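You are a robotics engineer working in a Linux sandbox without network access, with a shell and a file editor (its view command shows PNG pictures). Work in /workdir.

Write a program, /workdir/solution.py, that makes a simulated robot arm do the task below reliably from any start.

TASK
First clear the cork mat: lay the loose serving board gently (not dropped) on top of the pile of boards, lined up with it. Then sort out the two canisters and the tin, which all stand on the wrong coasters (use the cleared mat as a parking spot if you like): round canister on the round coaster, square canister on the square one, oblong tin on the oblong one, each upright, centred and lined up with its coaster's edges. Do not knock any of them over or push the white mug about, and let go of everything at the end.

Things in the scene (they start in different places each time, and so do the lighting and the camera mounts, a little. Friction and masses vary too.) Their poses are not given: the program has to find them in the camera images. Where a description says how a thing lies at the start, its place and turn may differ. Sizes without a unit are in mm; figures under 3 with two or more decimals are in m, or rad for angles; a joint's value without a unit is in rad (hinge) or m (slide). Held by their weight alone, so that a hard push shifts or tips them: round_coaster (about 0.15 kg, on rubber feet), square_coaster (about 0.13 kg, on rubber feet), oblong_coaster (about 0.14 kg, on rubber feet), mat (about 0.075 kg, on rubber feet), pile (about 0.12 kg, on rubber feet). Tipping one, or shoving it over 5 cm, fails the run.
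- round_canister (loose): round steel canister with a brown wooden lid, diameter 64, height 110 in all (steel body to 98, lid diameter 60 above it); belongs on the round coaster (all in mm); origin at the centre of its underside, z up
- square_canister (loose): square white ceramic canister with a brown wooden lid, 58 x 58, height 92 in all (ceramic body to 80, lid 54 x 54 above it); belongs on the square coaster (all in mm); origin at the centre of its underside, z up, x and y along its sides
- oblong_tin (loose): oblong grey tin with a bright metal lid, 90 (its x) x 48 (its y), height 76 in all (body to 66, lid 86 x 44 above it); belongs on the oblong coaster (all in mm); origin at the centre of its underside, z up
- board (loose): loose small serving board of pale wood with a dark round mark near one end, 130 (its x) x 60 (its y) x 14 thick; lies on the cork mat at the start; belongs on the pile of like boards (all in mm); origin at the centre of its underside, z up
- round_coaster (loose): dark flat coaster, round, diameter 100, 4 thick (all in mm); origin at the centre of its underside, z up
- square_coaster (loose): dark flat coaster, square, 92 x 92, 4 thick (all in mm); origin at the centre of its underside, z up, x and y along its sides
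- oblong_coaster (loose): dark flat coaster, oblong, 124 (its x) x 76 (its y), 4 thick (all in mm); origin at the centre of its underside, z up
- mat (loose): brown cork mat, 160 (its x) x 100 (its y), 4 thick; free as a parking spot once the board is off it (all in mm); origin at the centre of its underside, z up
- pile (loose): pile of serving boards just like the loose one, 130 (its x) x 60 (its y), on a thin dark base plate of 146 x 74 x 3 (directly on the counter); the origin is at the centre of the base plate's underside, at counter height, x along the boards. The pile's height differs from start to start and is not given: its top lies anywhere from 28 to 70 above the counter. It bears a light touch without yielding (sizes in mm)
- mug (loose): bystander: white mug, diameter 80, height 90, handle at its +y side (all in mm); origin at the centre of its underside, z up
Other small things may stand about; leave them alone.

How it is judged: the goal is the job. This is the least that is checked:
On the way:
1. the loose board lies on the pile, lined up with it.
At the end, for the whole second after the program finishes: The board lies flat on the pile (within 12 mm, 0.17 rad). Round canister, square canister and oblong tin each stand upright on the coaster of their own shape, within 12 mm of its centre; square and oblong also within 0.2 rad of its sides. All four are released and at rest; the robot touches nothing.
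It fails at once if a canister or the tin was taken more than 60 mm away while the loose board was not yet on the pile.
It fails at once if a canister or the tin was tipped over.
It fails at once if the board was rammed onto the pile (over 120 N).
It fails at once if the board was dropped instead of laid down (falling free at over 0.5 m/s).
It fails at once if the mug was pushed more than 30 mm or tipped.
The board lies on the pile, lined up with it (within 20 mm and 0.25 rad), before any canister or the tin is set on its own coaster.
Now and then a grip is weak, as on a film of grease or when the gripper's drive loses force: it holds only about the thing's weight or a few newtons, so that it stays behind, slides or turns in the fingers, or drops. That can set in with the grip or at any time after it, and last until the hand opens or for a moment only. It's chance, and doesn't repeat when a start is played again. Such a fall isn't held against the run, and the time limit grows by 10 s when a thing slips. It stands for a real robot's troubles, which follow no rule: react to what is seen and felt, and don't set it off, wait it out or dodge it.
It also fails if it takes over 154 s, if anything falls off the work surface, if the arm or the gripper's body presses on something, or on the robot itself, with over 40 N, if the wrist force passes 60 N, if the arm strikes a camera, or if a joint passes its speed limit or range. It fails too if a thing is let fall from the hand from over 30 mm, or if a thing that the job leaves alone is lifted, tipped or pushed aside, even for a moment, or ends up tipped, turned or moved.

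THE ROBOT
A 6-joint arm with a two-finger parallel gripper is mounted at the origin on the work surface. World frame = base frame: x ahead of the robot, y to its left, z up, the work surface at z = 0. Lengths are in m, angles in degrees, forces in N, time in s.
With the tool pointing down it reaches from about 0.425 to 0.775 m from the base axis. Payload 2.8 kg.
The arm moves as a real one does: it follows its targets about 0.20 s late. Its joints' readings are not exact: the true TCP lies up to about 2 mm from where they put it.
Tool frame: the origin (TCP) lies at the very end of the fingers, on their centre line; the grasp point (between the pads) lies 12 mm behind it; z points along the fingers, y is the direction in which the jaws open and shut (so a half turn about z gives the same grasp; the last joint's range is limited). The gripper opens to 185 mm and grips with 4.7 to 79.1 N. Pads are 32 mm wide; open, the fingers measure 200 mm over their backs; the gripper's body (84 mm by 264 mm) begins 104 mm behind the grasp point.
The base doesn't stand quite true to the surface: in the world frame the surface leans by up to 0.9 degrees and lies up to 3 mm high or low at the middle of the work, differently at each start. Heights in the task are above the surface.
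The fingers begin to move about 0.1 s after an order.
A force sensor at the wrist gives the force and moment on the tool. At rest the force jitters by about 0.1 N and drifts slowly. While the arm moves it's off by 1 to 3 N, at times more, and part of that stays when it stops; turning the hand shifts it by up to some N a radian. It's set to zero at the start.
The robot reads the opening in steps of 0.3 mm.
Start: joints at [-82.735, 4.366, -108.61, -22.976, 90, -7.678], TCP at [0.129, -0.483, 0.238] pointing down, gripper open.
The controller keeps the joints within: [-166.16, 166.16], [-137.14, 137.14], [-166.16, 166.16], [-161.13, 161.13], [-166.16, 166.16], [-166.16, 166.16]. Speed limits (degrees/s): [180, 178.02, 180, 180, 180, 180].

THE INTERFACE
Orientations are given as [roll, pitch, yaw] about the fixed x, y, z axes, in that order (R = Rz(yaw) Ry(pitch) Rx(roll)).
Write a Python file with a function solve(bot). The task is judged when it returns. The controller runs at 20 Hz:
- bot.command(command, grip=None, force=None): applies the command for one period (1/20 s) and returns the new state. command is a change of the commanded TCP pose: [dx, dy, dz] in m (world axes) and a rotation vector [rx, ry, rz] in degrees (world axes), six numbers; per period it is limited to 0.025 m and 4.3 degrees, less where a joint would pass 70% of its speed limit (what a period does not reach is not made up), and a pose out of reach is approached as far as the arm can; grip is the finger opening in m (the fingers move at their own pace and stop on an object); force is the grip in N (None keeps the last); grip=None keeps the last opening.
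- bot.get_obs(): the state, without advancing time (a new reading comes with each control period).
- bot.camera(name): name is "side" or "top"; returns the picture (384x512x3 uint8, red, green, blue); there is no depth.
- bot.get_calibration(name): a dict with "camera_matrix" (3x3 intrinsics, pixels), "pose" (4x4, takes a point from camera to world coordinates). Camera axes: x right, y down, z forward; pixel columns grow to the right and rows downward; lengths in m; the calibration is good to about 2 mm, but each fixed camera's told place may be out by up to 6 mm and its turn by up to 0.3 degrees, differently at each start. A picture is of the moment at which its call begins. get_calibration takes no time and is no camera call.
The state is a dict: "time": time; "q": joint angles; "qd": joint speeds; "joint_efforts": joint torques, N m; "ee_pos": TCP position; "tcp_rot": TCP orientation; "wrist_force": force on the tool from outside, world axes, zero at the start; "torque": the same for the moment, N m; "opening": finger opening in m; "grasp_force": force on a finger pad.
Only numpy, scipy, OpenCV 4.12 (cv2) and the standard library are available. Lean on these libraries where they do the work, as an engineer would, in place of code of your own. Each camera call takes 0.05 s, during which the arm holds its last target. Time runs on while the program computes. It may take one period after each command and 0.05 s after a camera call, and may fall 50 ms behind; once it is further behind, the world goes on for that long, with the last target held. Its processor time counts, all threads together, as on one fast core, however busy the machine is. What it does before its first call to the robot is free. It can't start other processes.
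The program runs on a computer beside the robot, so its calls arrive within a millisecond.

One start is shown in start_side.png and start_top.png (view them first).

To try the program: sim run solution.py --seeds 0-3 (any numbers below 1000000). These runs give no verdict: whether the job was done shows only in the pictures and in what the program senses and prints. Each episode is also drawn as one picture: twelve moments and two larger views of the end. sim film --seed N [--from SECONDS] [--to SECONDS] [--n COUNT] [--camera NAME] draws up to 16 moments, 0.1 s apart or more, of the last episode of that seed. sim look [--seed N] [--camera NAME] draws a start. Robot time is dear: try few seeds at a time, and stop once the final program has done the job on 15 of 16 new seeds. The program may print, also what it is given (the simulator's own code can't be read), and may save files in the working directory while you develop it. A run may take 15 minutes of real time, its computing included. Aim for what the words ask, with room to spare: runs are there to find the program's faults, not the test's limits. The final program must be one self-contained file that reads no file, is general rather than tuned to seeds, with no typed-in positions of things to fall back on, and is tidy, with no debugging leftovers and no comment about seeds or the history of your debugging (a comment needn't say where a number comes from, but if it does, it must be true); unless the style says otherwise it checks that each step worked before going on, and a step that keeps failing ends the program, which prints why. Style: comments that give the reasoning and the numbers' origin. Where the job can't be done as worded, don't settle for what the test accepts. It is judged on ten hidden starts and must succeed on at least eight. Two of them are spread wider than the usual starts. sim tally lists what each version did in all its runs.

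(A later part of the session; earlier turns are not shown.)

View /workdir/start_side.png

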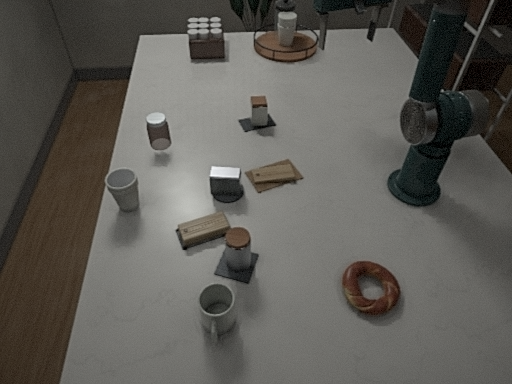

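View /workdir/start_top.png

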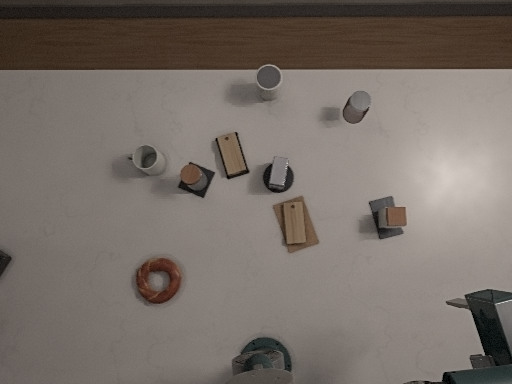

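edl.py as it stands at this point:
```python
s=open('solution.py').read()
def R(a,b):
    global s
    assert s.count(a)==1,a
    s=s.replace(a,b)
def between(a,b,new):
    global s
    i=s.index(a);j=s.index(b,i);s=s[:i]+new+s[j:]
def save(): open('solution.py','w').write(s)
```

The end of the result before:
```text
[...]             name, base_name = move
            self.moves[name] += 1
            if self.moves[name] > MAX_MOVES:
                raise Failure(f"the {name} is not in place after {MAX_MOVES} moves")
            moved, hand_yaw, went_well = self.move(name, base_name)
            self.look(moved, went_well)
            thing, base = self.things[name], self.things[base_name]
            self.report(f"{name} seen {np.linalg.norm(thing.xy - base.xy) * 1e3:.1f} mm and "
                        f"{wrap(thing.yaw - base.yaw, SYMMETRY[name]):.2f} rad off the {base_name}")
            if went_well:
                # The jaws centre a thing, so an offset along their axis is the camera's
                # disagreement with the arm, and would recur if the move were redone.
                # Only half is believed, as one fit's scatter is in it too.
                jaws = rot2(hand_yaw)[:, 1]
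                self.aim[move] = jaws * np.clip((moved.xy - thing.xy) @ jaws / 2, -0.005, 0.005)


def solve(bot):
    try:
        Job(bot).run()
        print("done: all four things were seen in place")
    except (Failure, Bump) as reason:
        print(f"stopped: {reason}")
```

```bash
cd /workdir; cat > ed.py <<'E'
from edl import *
R('''        detail = np.abs(cv2.GaussianBlur(self.rgb, (0, 0), 0.7) - cv2.GaussianBlur(self.rgb, (0, 0), 2)).max(2)
''','''        fine, coarse = (cv2.GaussianBlur(self.rgb, (0, 0), sigma) for sigma in (0.7, 2))
        detail = np.abs(fine - coarse).max(2)
''')
R('''        return max([self.things[name].top for name in BASES if self.things[name].distance(xy) < 0], default=0.0)''',
'''        bases = (self.things[name] for name in BASES)
        return max((base.top for base in bases if base.distance(xy) < 0), default=0.0)''')
R('''        found = view.find(guess, span, yaws=None if any_yaw or not SYMMETRY[guess.name] else near_yaws(guess.yaw))
''','''        yaws = None if any_yaw or not SYMMETRY[guess.name] else near_yaws(guess.yaw)
        found = view.find(guess, span, yaws=yaws)
''')
R('''touchdown: the force for that.
Handling = namedtuple("Handling", "bite clearance speed doubt touchdown")''','''touchdown: the force for that;
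# askew: whether it is held tilted.
Handling = namedtuple("Handling", "bite clearance speed doubt touchdown askew", defaults=(False,))''')
R('touchdown=TOUCH_FORCE)\n\n    def put_down','touchdown=TOUCH_FORCE, askew=True)\n\n    def put_down')
R('''        if how.clearance > BOARD.clearance and carry.thing.name == "board":
            arm.loosen()  # it is held askew, and must swing level as it touches down''','''        if how.askew:
            arm.loosen()  # so that it swings level as it touches down''')
R('''                break
        self.rest_force = np.array(self.state["wrist_force"])


# ---''','''                break
        if self.state["opening"] < opening - 0.02:  # a neighbour may stop them a little short
            raise Failure("the fingers do not open")
        self.rest_force = np.array(self.state["wrist_force"])


# ---''')
R("> 0.004:  # less is the fit's own scatter","> 0.006:  # less may be the fit's own scatter")
R("0.014  # at the root, with some to spare; 0.0075 at the tip","0.014  # a generous allowance; the task's figures give 0.0075")
R("# Red minus blue measured over 0.11 on wood and cork, under 0.06 on the rest.","# Red minus blue is about 0.11 or more on wood and cork, 0.06 or less on the rest.")
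R("TICK = 0.05\n","TICK = 0.05  # the controller's period, s\n")
R('''        reach = np.linalg.norm(GRID_XY, axis=-1)
''','''        # Per cell: clearing a 0.1 high thing costs as much as 8 cells of detour, a
        # wide berth is mildly preferred, and leaving the arm's reach is all but barred.
        reach = np.linalg.norm(GRID_XY, axis=-1)
''')
R('''def plan_carry(thing, goal, how, width, pick_yaw, put_yaw, obstacles):
''','''def plan_carry(thing, goal, how, width, pick_yaw, put_yaw, obstacles):
    """The hand's way from just above the thing to just above its goal."""
''')
R("        return twist + 300 * max(0.02 - room, 0)","        return twist + 300 * max(0.02 - room, 0)  # each mm short of 20 counts as 0.3 rad")
save()
E
python3 ed.py; awk 'length>112' solution.py; sim run solution.py --seeds 200-207
```

```text
seed 200: ran (109.75 s, 1.45 s of it while the program computed)
  peaks (forces smoothed over 0.04 s; joint_speed as a share of its limit): {'wrist_N': 13.03, 'joint_speed': 0.32}
  printed:
    29.4 s: board seen 1.5 mm and 0.00 rad off the pile
    49.2 s: oblong tin seen 1.9 mm and 0.35 rad off the mat
    66.0 s: round canister seen 1.4 mm and 0.00 rad off the round coaster
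    84.0 s: square canister seen 1.9 mm and 0.04 rad off the square coaster
    88.8 s: oblong tin: it slid in the fingers
    92.0 s: oblong tin seen 336.9 mm and -0.09 rad off the oblong coaster
    108.3 s: oblong tin seen 2.5 mm and 0.04 rad off the oblong coaster
    done: all four things were seen in place
seed 201: ran (103.98 s, 1.68 s of it while the program computed)
  peaks (forces smoothed over 0.04 s; joint_speed as a share of its limit): {'wrist_N': 8.74, 'joint_speed': 0.33}
  printed:
    32.9 s: board seen 2.6 mm and 0.00 rad off the pile
    50.3 s: oblong tin seen 6.1 mm and 0.22 rad off the mat
    65.3 s: round canister seen 1.8 mm and 0.00 rad off the round coaster
    82.6 s: square canister seen 2.1 mm and -0.01 rad off the square coaster
    102.5 s: oblong tin seen 2.5 mm and 0.00 rad off the oblong coaster
    done: all four things were seen in place
seed 202: ran (114.2 s, 1.5 s of it while the program computed)
  peaks (forces smoothed over 0.04 s; joint_speed as a share of its limit): {'wrist_N': 7.34, 'joint_speed': 0.33}
  printed:
    22.4 s: board: the grip lost its force
    25.9 s: board seen 313.7 mm and -0.16 rad off the pile
    43.1 s: board seen 0.8 mm and 0.00 rad off the pile
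    58.8 s: oblong tin seen 2.9 mm and 0.00 rad off the mat
    80.8 s: round canister seen 2.4 mm and 0.00 rad off the round coaster
    97.6 s: square canister seen 2.8 mm and -0.02 rad off the square coaster
    112.8 s: oblong tin seen 3.1 mm and 0.00 rad off the oblong coaster
    done: all four things were seen in place
seed 203: ran (103.55 s, 1.65 s of it while the program computed)
  peaks (forces smoothed over 0.04 s; joint_speed as a share of its limit): {'wrist_N': 8.12, 'joint_speed': 0.31}
  printed:
    27.5 s: board seen 1.2 mm and 0.00 rad off the pile
    42.2 s: oblong tin seen 1.1 mm and -0.83 rad off the mat
    59.2 s: round canister seen 2.7 mm and 0.00 rad off the round coaster
    63.5 s: square canister: the grip lost its force
    66.4 s: square canister seen 509.9 mm and -0.24 rad off the square coaster
    86.5 s: square canister seen 0.8 mm and 0.01 rad off the square coaster
    102.1 s: oblong tin seen 5.3 mm and -0.01 rad off the oblong coaster
    done: all four things were seen in place
seed 204: ran (105.75 s, 1.7 s of it while the program computed)
  peaks (forces smoothed over 0.04 s; joint_speed as a share of its limit): {'wrist_N': 11.31, 'joint_speed': 0.45}
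  printed:
    26.4 s: board seen 2.0 mm and -0.00 rad off the pile
    43.5 s: oblong tin seen 2.2 mm and -0.05 rad off the mat
    57.8 s: round canister seen 0.3 mm and 0.00 rad off the round coaster
    63.8 s: square canister: it slid in the fingers
    68.2 s: square canister seen 493.1 mm and -0.24 rad off the square coaster
    87.9 s: square canister seen 4.9 mm and 0.02 rad off the square coaster
    104.3 s: oblong tin seen 0.7 mm and 0.02 rad off the oblong coaster
    done: all four things were seen in place
seed 205: ran (97.87 s, 3.08 s of it while the program computed)
  peaks (forces smoothed over 0.04 s; joint_speed as a share of its limit): {'wrist_N': 9.8, 'joint_speed': 0.31}
  printed:
    35.2 s: board seen 2.0 mm and -0.00 rad off the pile
    51.1 s: oblong tin seen 3.2 mm and -0.71 rad off the mat
    66.8 s: round canister seen 0.2 mm and 0.00 rad off the round coaster
    81.4 s: square canister seen 1.1 mm and 0.01 rad off the square coaster
    96.4 s: oblong tin seen 5.1 mm and 0.00 rad off the oblong coaster
    done: all four things were seen in place
seed 206: ran (93.62 s, 1.62 s of it while the program computed)
  peaks (forces smoothed over 0.04 s; joint_speed as a share of its limit): {'wrist_N': 9.81, 'joint_speed': 0.33}
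  printed:
    31.3 s: board seen 2.2 mm and -0.00 rad off the pile
    47.0 s: oblong tin seen 2.4 mm and -0.61 rad off the mat
    61.7 s: round canister seen 0.6 mm and 0.00 rad off the round coaster
    76.7 s: square canister seen 1.7 mm and 0.00 rad off the square coaster
    92.2 s: oblong tin seen 3.5 mm and 0.04 rad off the oblong coaster
    done: all four things were seen in place
seed 207: ran (102.38 s, 1.88 s of it while the program computed)
  peaks (forces smoothed over 0.04 s; joint_speed as a share of its limit): {'wrist_N': 7.31, 'joint_speed': 0.35}
  printed:
    30.2 s: board seen 1.2 mm and -0.00 rad off the pile
    49.6 s: oblong tin seen 3.8 mm and -0.18 rad off the mat
    70.4 s: round canister seen 0.9 mm and 0.00 rad off the round coaster
    86.3 s: square canister seen 2.7 mm and 0.03 rad off the square coaster
    100.9 s: oblong tin seen 2.5 mm and -0.00 rad off the oblong coaster
    done: all four things were seen in place
seed 200 drawn, picture: /workdir/pics/film_78_200.png
seed 201 drawn, picture: /workdir/pics/film_78_201.png
seed 202 drawn, picture: /workdir/pics/film_78_202.png
seed 203 drawn, picture: /workdir/pics/film_78_203.png
seed 204 drawn, picture: /workdir/pics/film_78_204.png
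seed 205 drawn, picture: /workdir/pics/film_78_205.png
seed 206 drawn, picture: /workdir/pics/film_78_206.png
seed 207 drawn, picture: /workdir/pics/film_78_207.png
8 run
```

```bash
cd /workdir; sim run solution.py --seeds 208-215 | grep -v drawn; sim tally; python3 - <<'E'
import cv2,glob,numpy as np
for k,rng in enumerate((range(200,208),range(208,216))):
    o=[]
    for s in rng:
        im=cv2.imread(sorted(glob.glob(f'pics/film_*_{s}.png'))[-1])[675:]
        a=np.hstack([im[60:340,100:500],im[100:380,680:1100]]);a=cv2.convertScaleAbs(a,alpha=1.4);cv2.putText(a,str(s),(5,20),0,.7,(0,255,255),2);o.append(a)
    cv2.imwrite(f'pics/end{k}.png',cv2.resize(np.vstack([np.hstack(o[i:i+2]) for i in range(0,8,2)]),None,fx=1.2,fy=1.2,interpolation=cv2.INTER_CUBIC))
E
```

View /workdir/pics/end0.png

View /workdir/pics/end1.png

```text
seed 208: ran (101.11 s, 1.76 s of it while the program computed)
  peaks (forces smoothed over 0.04 s; joint_speed as a share of its limit): {'wrist_N': 9.91, 'joint_speed': 0.33}
  printed:
    26.4 s: board: the grip lost its force
    34.1 s: board seen 2.7 mm and -0.00 rad off the pile
    49.3 s: oblong tin seen 3.0 mm and 0.25 rad off the mat
    67.6 s: round canister seen 3.1 mm and 0.00 rad off the round coaster
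    83.6 s: square canister seen 1.7 mm and -0.02 rad off the square coaster
    99.7 s: oblong tin seen 2.6 mm and 0.01 rad off the oblong coaster
    done: all four things were seen in place
seed 209: ran (111.87 s, 1.27 s of it while the program computed)
  peaks (forces smoothed over 0.04 s; joint_speed as a share of its limit): {'wrist_N': 11.8, 'joint_speed': 0.35}
  printed:
    28.5 s: board seen 2.7 mm and -0.00 rad off the pile
    44.3 s: oblong tin seen 5.1 mm and 0.08 rad off the mat
    60.6 s: round canister seen 1.3 mm and 0.00 rad off the round coaster
    82.9 s: square canister seen 1.8 mm and 0.04 rad off the square coaster
    88.3 s: oblong tin: it slid in the fingers
    92.1 s: oblong tin seen 478.4 mm and -0.45 rad off the oblong coaster
    110.4 s: oblong tin seen 2.8 mm and 0.02 rad off the oblong coaster
    done: all four things were seen in place
seed 210: ran (90.38 s, 1.73 s of it while the program computed)
  peaks (forces smoothed over 0.04 s; joint_speed as a share of its limit): {'wrist_N': 7.82, 'joint_speed': 0.47}
  printed:
    27.5 s: board seen 2.7 mm and -0.00 rad off the pile
    42.0 s: oblong tin seen 2.9 mm and 0.07 rad off the mat
    57.5 s: round canister seen 2.5 mm and 0.00 rad off the round coaster
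    73.3 s: square canister seen 1.8 mm and 0.01 rad off the square coaster
    88.9 s: oblong tin seen 1.5 mm and 0.01 rad off the oblong coaster
    done: all four things were seen in place
seed 211: ran (99.64 s, 1.69 s of it while the program computed)
  peaks (forces smoothed over 0.04 s; joint_speed as a share of its limit): {'wrist_N': 10.3, 'joint_speed': 0.44}
  printed:
    31.0 s: board seen 2.1 mm and 0.00 rad off the pile
    46.7 s: oblong tin seen 2.1 mm and 0.39 rad off the mat
    61.4 s: round canister seen 2.5 mm and 0.00 rad off the round coaster
    78.3 s: square canister seen 0.6 mm and -0.00 rad off the square coaster
    98.2 s: oblong tin seen 1.2 mm and -0.01 rad off the oblong coaster
    done: all four things were seen in place
seed 212: ran (57.46 s, 1.56 s of it while the program computed)
  peaks (forces smoothed over 0.04 s; joint_speed as a share of its limit): {'wrist_N': 22.17, 'joint_speed': 0.32}
  printed:
    32.4 s: board seen 2.5 mm and -0.00 rad off the pile
    49.1 s: oblong tin seen 4.7 mm and -0.31 rad off the mat
    54.7 s: round canister: it slid in the fingers
    stopped: the hand met something
seed 213: ran (100.44 s, 1.24 s of it while the program computed)
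  peaks (forces smoothed over 0.04 s; joint_speed as a share of its limit): {'wrist_N': 9.07, 'joint_speed': 0.31}
  printed:
    32.7 s: board seen 0.3 mm and -0.00 rad off the pile
    48.2 s: oblong tin seen 2.2 mm and -0.27 rad off the mat
    64.9 s: round canister seen 1.8 mm and 0.00 rad off the round coaster
    81.1 s: square canister seen 2.8 mm and -0.00 rad off the square coaster
    99.0 s: oblong tin seen 1.1 mm and 0.01 rad off the oblong coaster
    done: all four things were seen in place
seed 214: ran (97.47 s, 2.32 s of it while the program computed)
  peaks (forces smoothed over 0.04 s; joint_speed as a share of its limit): {'wrist_N': 8.69, 'joint_speed': 0.32}
  printed:
    32.6 s: board seen 2.4 mm and -0.00 rad off the pile
    49.4 s: oblong tin seen 3.1 mm and -0.27 rad off the mat
    64.3 s: round canister seen 1.3 mm and 0.00 rad off the round coaster
    77.9 s: square canister seen 2.4 mm and 0.04 rad off the square coaster
    96.0 s: oblong tin seen 4.5 mm and 0.00 rad off the oblong coaster
    done: all four things were seen in place
seed 215: ran (93.56 s, 1.31 s of it while the program computed)
  peaks (forces smoothed over 0.04 s; joint_speed as a share of its limit): {'wrist_N': 10.17, 'joint_speed': 0.32}
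  printed:
    27.7 s: board seen 3.1 mm and -0.00 rad off the pile
    43.9 s: oblong tin seen 1.9 mm and -0.04 rad off the mat
    59.1 s: round canister seen 1.7 mm and 0.00 rad off the round coaster
    74.1 s: square canister seen 2.0 mm and 0.01 rad off the square coaster
    92.1 s: oblong tin seen 1.2 mm and -0.01 rad off the oblong coaster
    done: all four things were seen in place
8 run
version 1, grab.py: 2 runs, on seeds 0-1; peak wrist force 0 N, highest fall 0 mm, largest shift of a thing to be left alone 0 mm
version 2, grab.py: 50 runs, on seeds 2-11,100-139; peak wrist force 0 N, highest fall 0 mm, largest shift of a thing to be left alone 0 mm
version 3, probe.py: 1 runs, on seeds 3; peak wrist force 59 N, highest fall 0 mm, largest shift of a thing to be left alone 0 mm
version 4, dev.py: 2 runs, on seeds 0-1; peak wrist force 47 N, highest fall 0 mm, largest shift of a thing to be left alone 5 mm
version 5, dev.py: 4 runs, on seeds 0-3; peak wrist force 14 N, highest fall 0 mm, largest shift of a thing to be left alone 0 mm
version 6, dev.py: 6 runs, on seeds 4-9; peak wrist force 14 N, highest fall 0 mm, largest shift of a thing to be left alone 0 mm
version 7, devw.py: 1 runs, on seeds 10; peak wrist force 15 N, highest fall 6 mm, largest shift of a thing to be left alone 13 mm
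version 8, devd.py: 2 runs, on seeds 11-12; peak wrist force 25 N, highest fall 49 mm, largest shift of a thing to be left alone 0 mm
version 9, devd.py: 1 runs, on seeds 12; peak wrist force 8 N, highest fall 27 mm, largest shift of a thing to be left alone 0 mm
version 10, devb.py: 1 runs, on seeds 11; peak wrist force 10 N, highest fall 13 mm, largest shift of a thing to be left alone 0 mm
version 11, solution.py as it stands: 16 runs, on seeds 200-215; peak wrist force 22 N, highest fall 1 mm, largest shift of a thing to be left alone 0 mm
```

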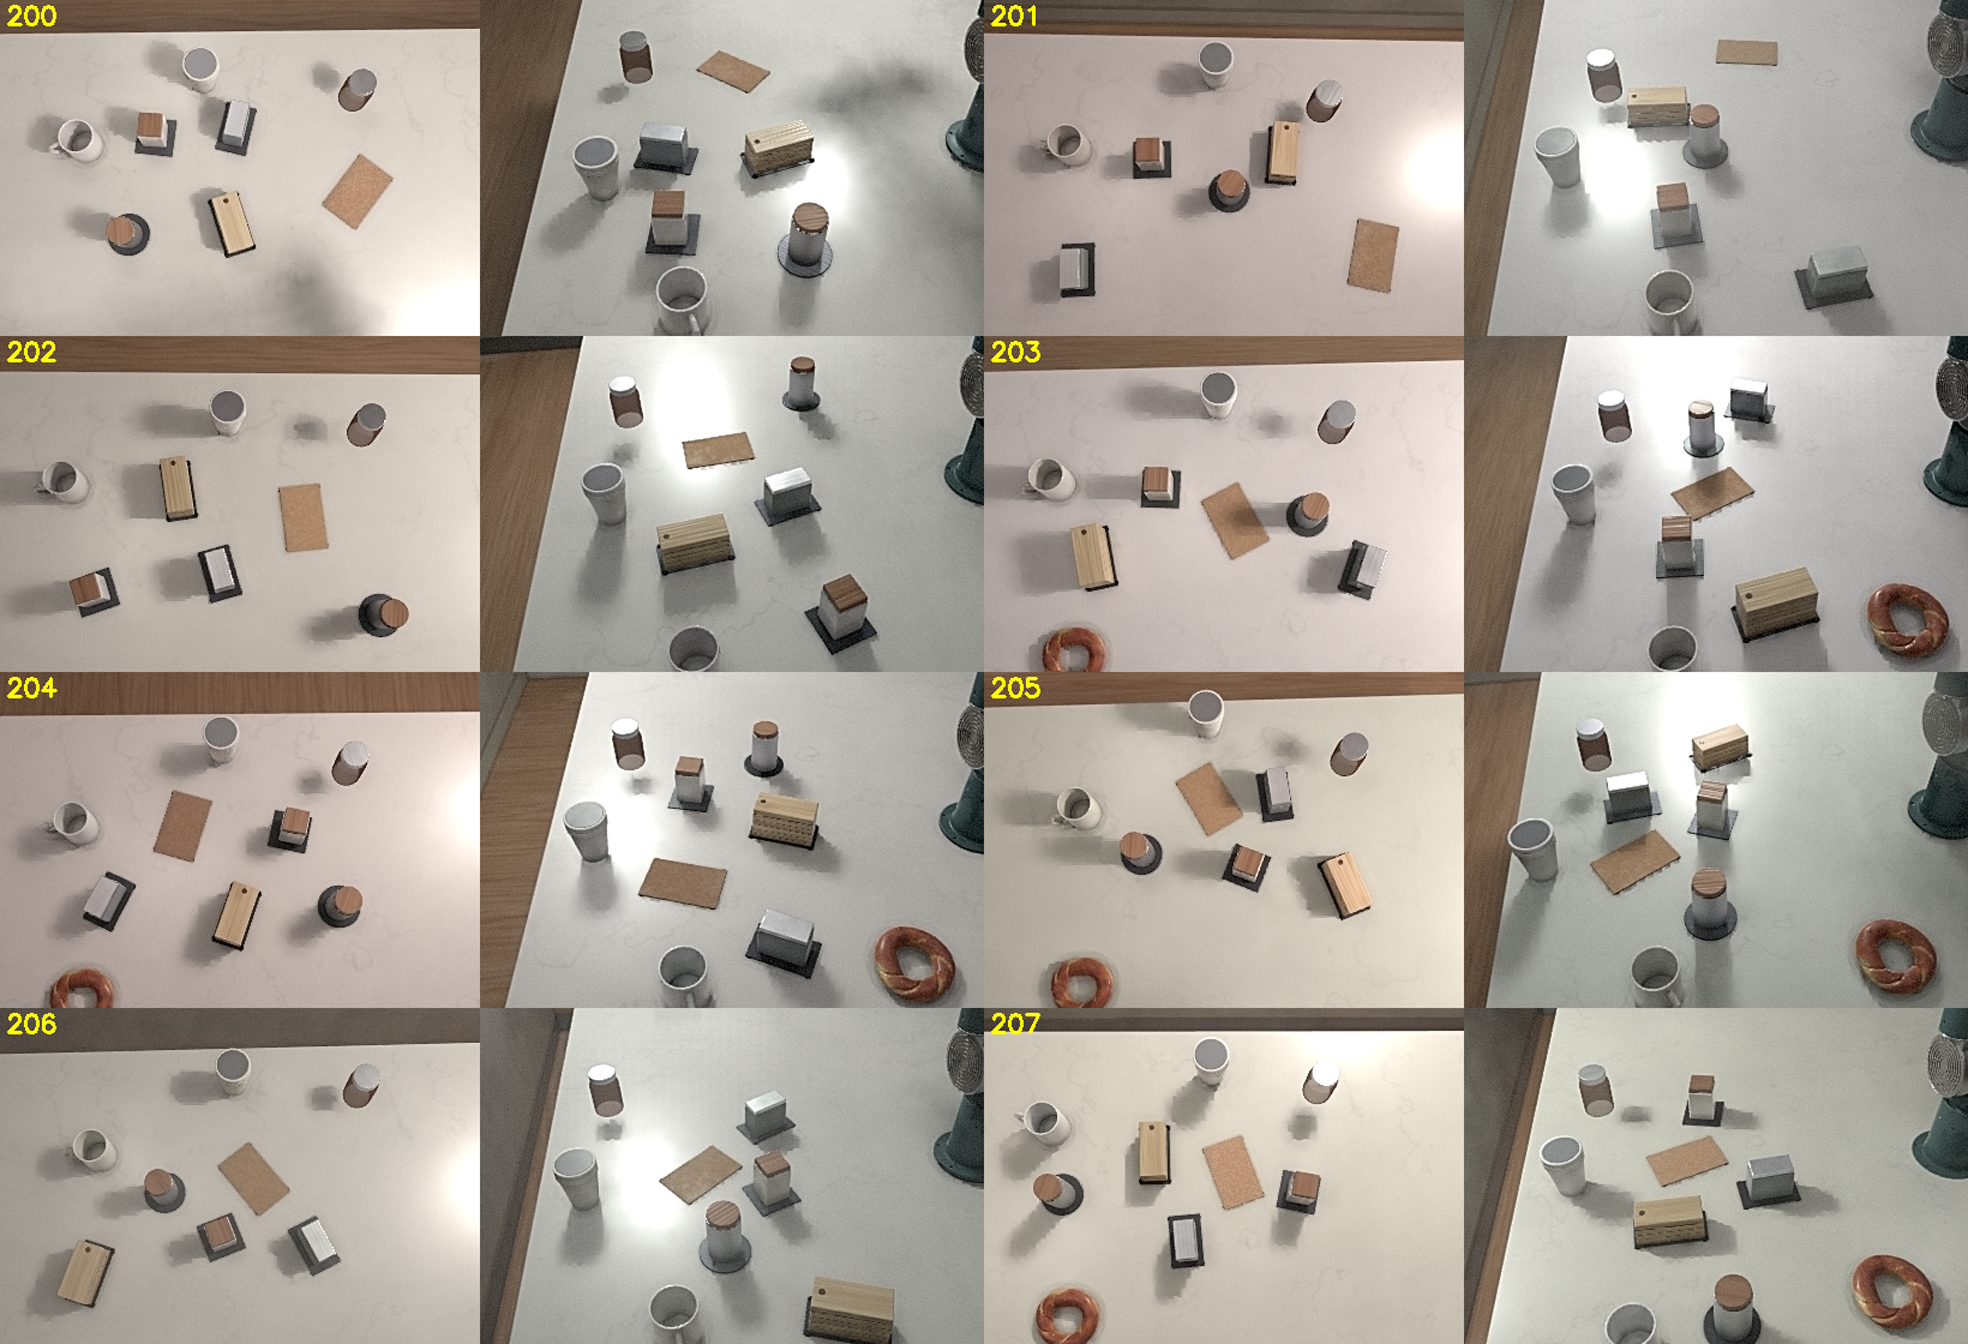

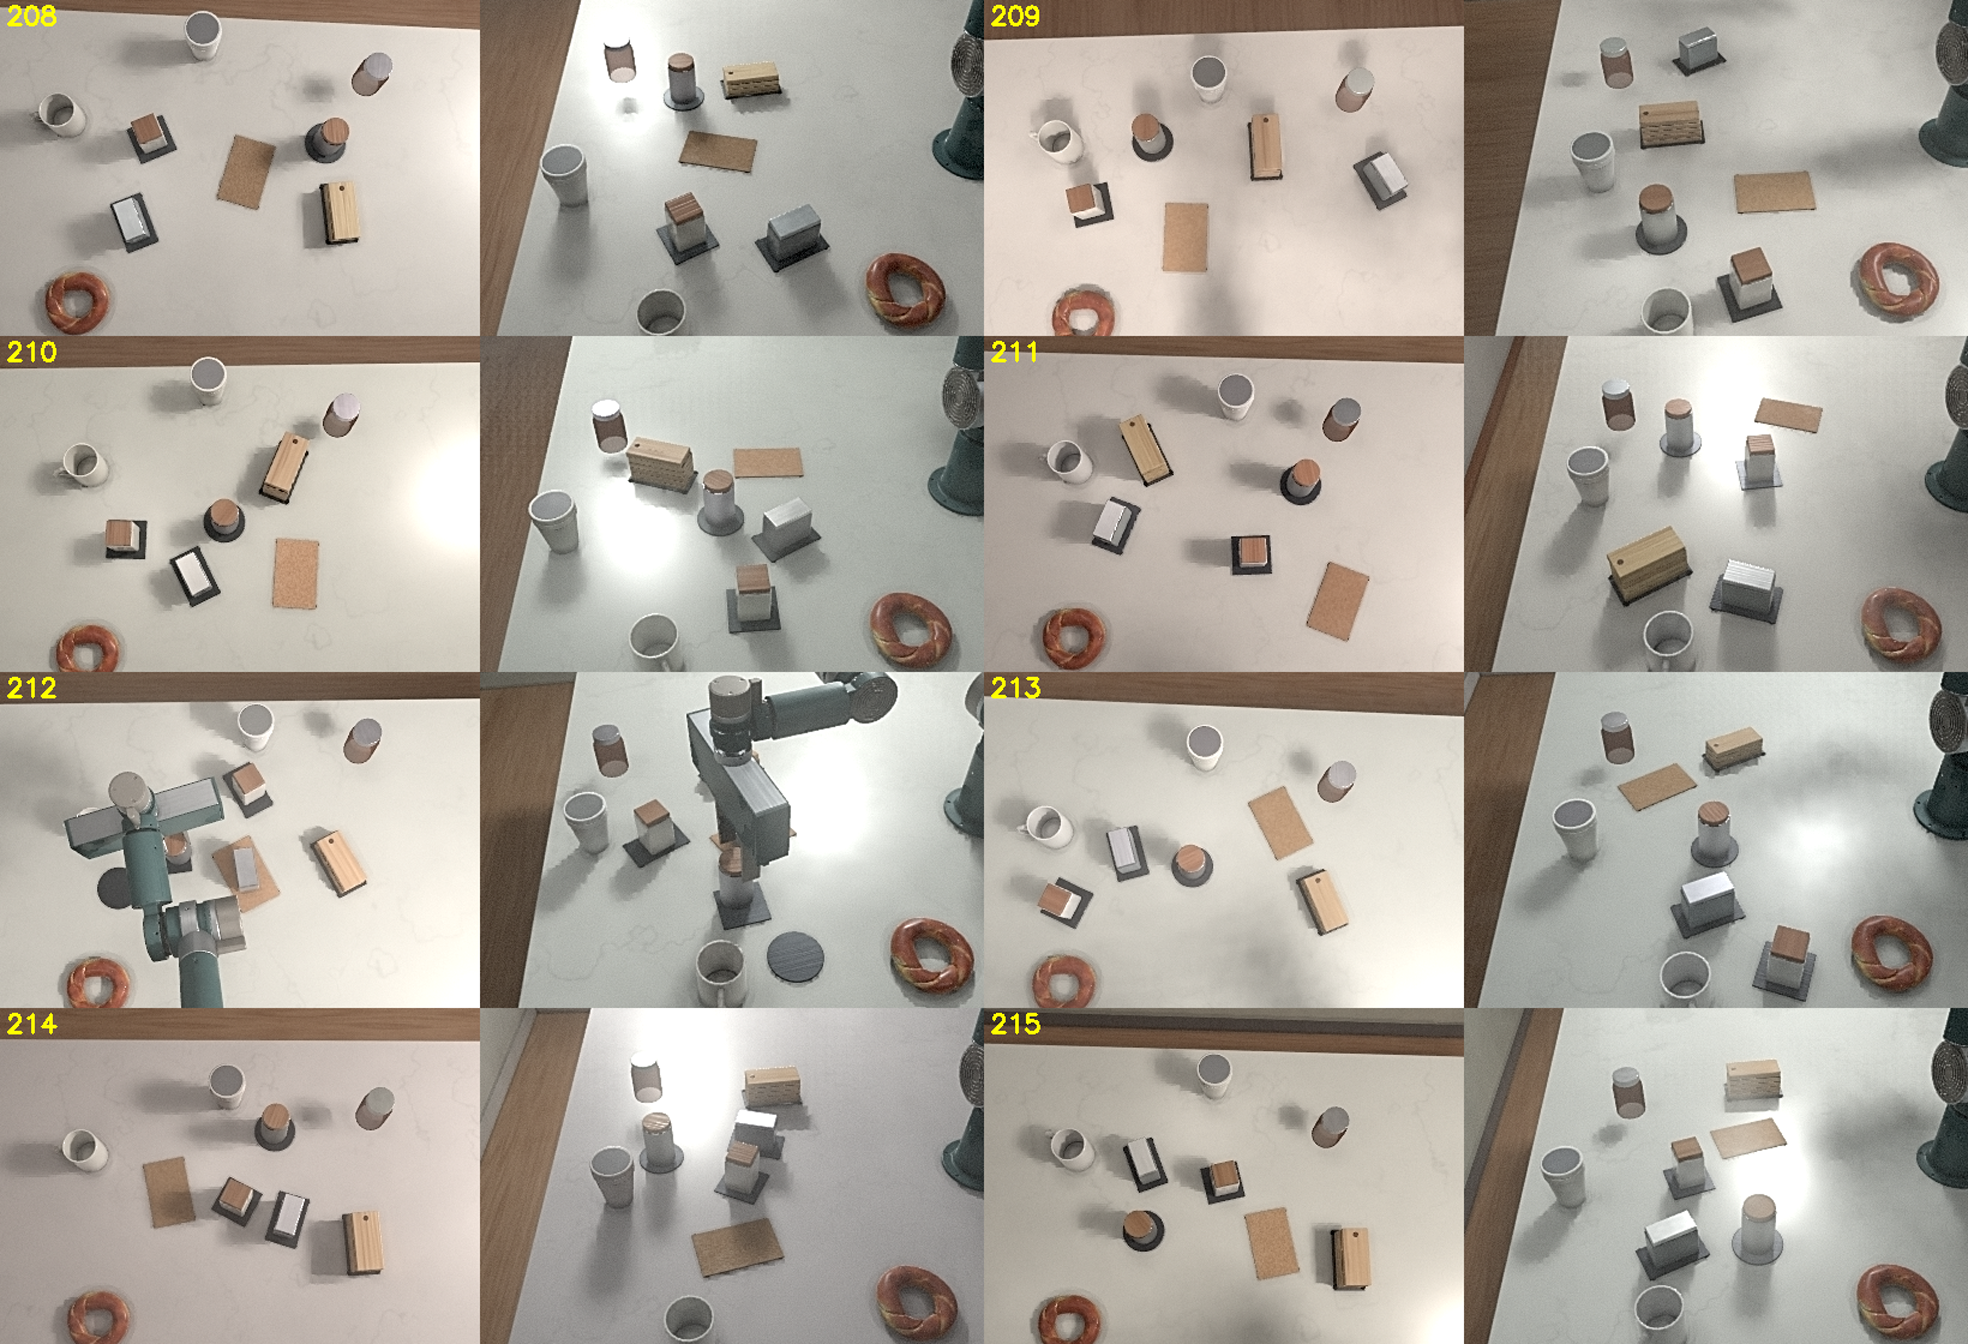

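```bash
cd /workdir; sim film --seed 212 --from 54.2 --to 57.45 --n 16 --camera side; f=$(ls -t pics/part_*_212.png | head -1); python3 - "$f" <<'E'
import cv2,sys,numpy as np
im=cv2.imread(sys.argv[1]);print(im.shape);H,W=im.shape[:2];c=4 if W//4*3//4*4==H else 3;w=W//c;h=w*3//4
o=[]
for i in range(16):
    t=im[i//c*h:(i//c+1)*h,i%c*w:(i%c+1)*w];a=t[int(.35*h):int(.8*h),int(.3*w):int(.6*w)]
    a=cv2.convertScaleAbs(cv2.resize(a,(360,405),interpolation=cv2.INTER_CUBIC),alpha=1.6);a[:16,:90]=t[:16,:90];o.append(a)
cv2.imwrite('pics/z.png',np.vstack([np.hstack(o[i:i+4]) for i in range(0,16,4)]))
E
```

View /workdir/pics/z.png

```text
picture: /workdir/pics/part_3_212.png
(900, 1200, 3)
```

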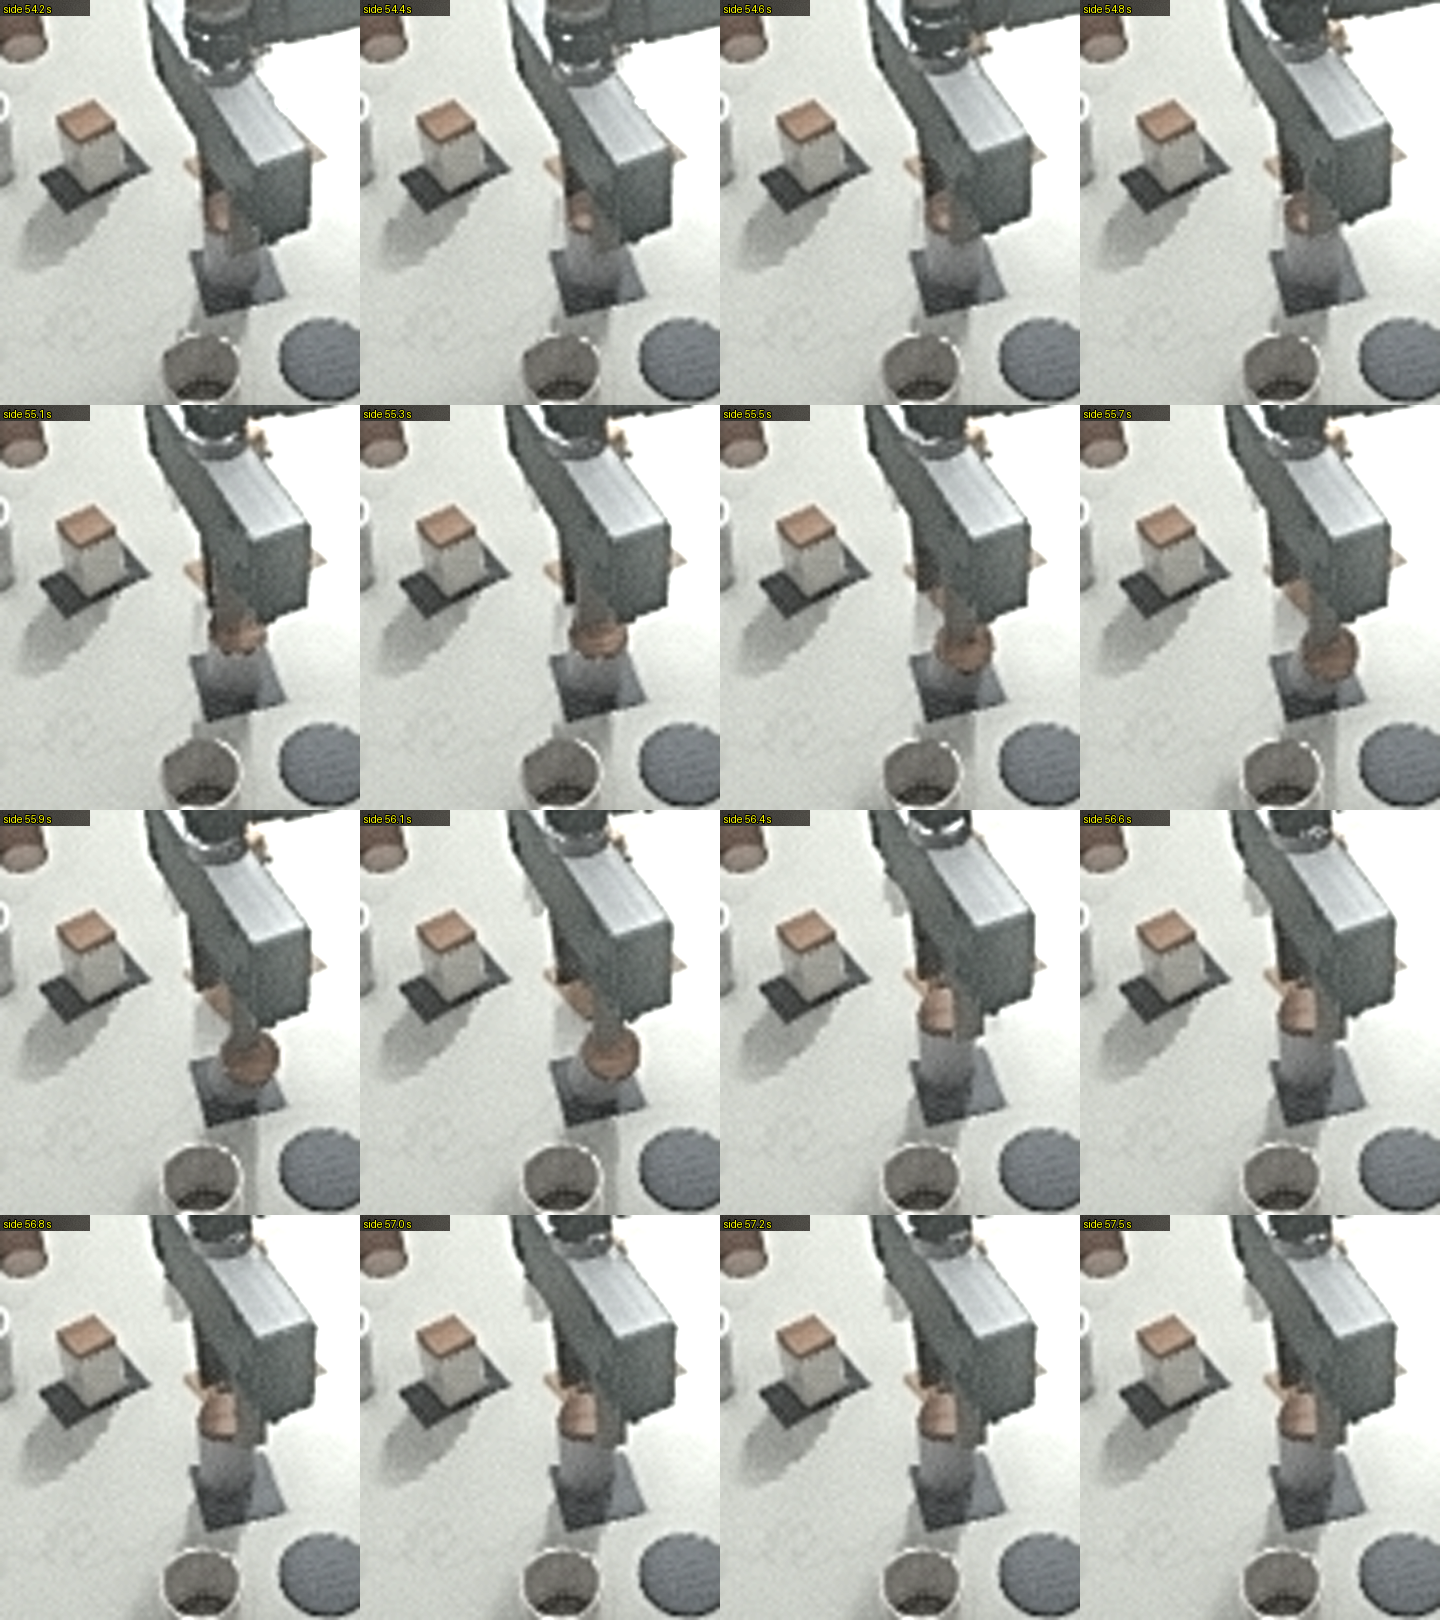

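```bash
cd /workdir; mkdir -p dev; for f in *.py *.pkl *.out data logs; do [ "$f" != solution.py ] && mv "$f" dev/; done; rm -rf __pycache__; ls; grep -nE 'open\(|pickle|seed|TODO|debug' solution.py; sim tally | tail -1
```

```text
dev
pics
solution.py
start_side.png
start_top.png
version 11, solution.py as it stands: 16 runs, on seeds 200-215; peak wrist force 22 N, highest fall 1 mm, largest shift of a thing to be left alone 0 mm
```

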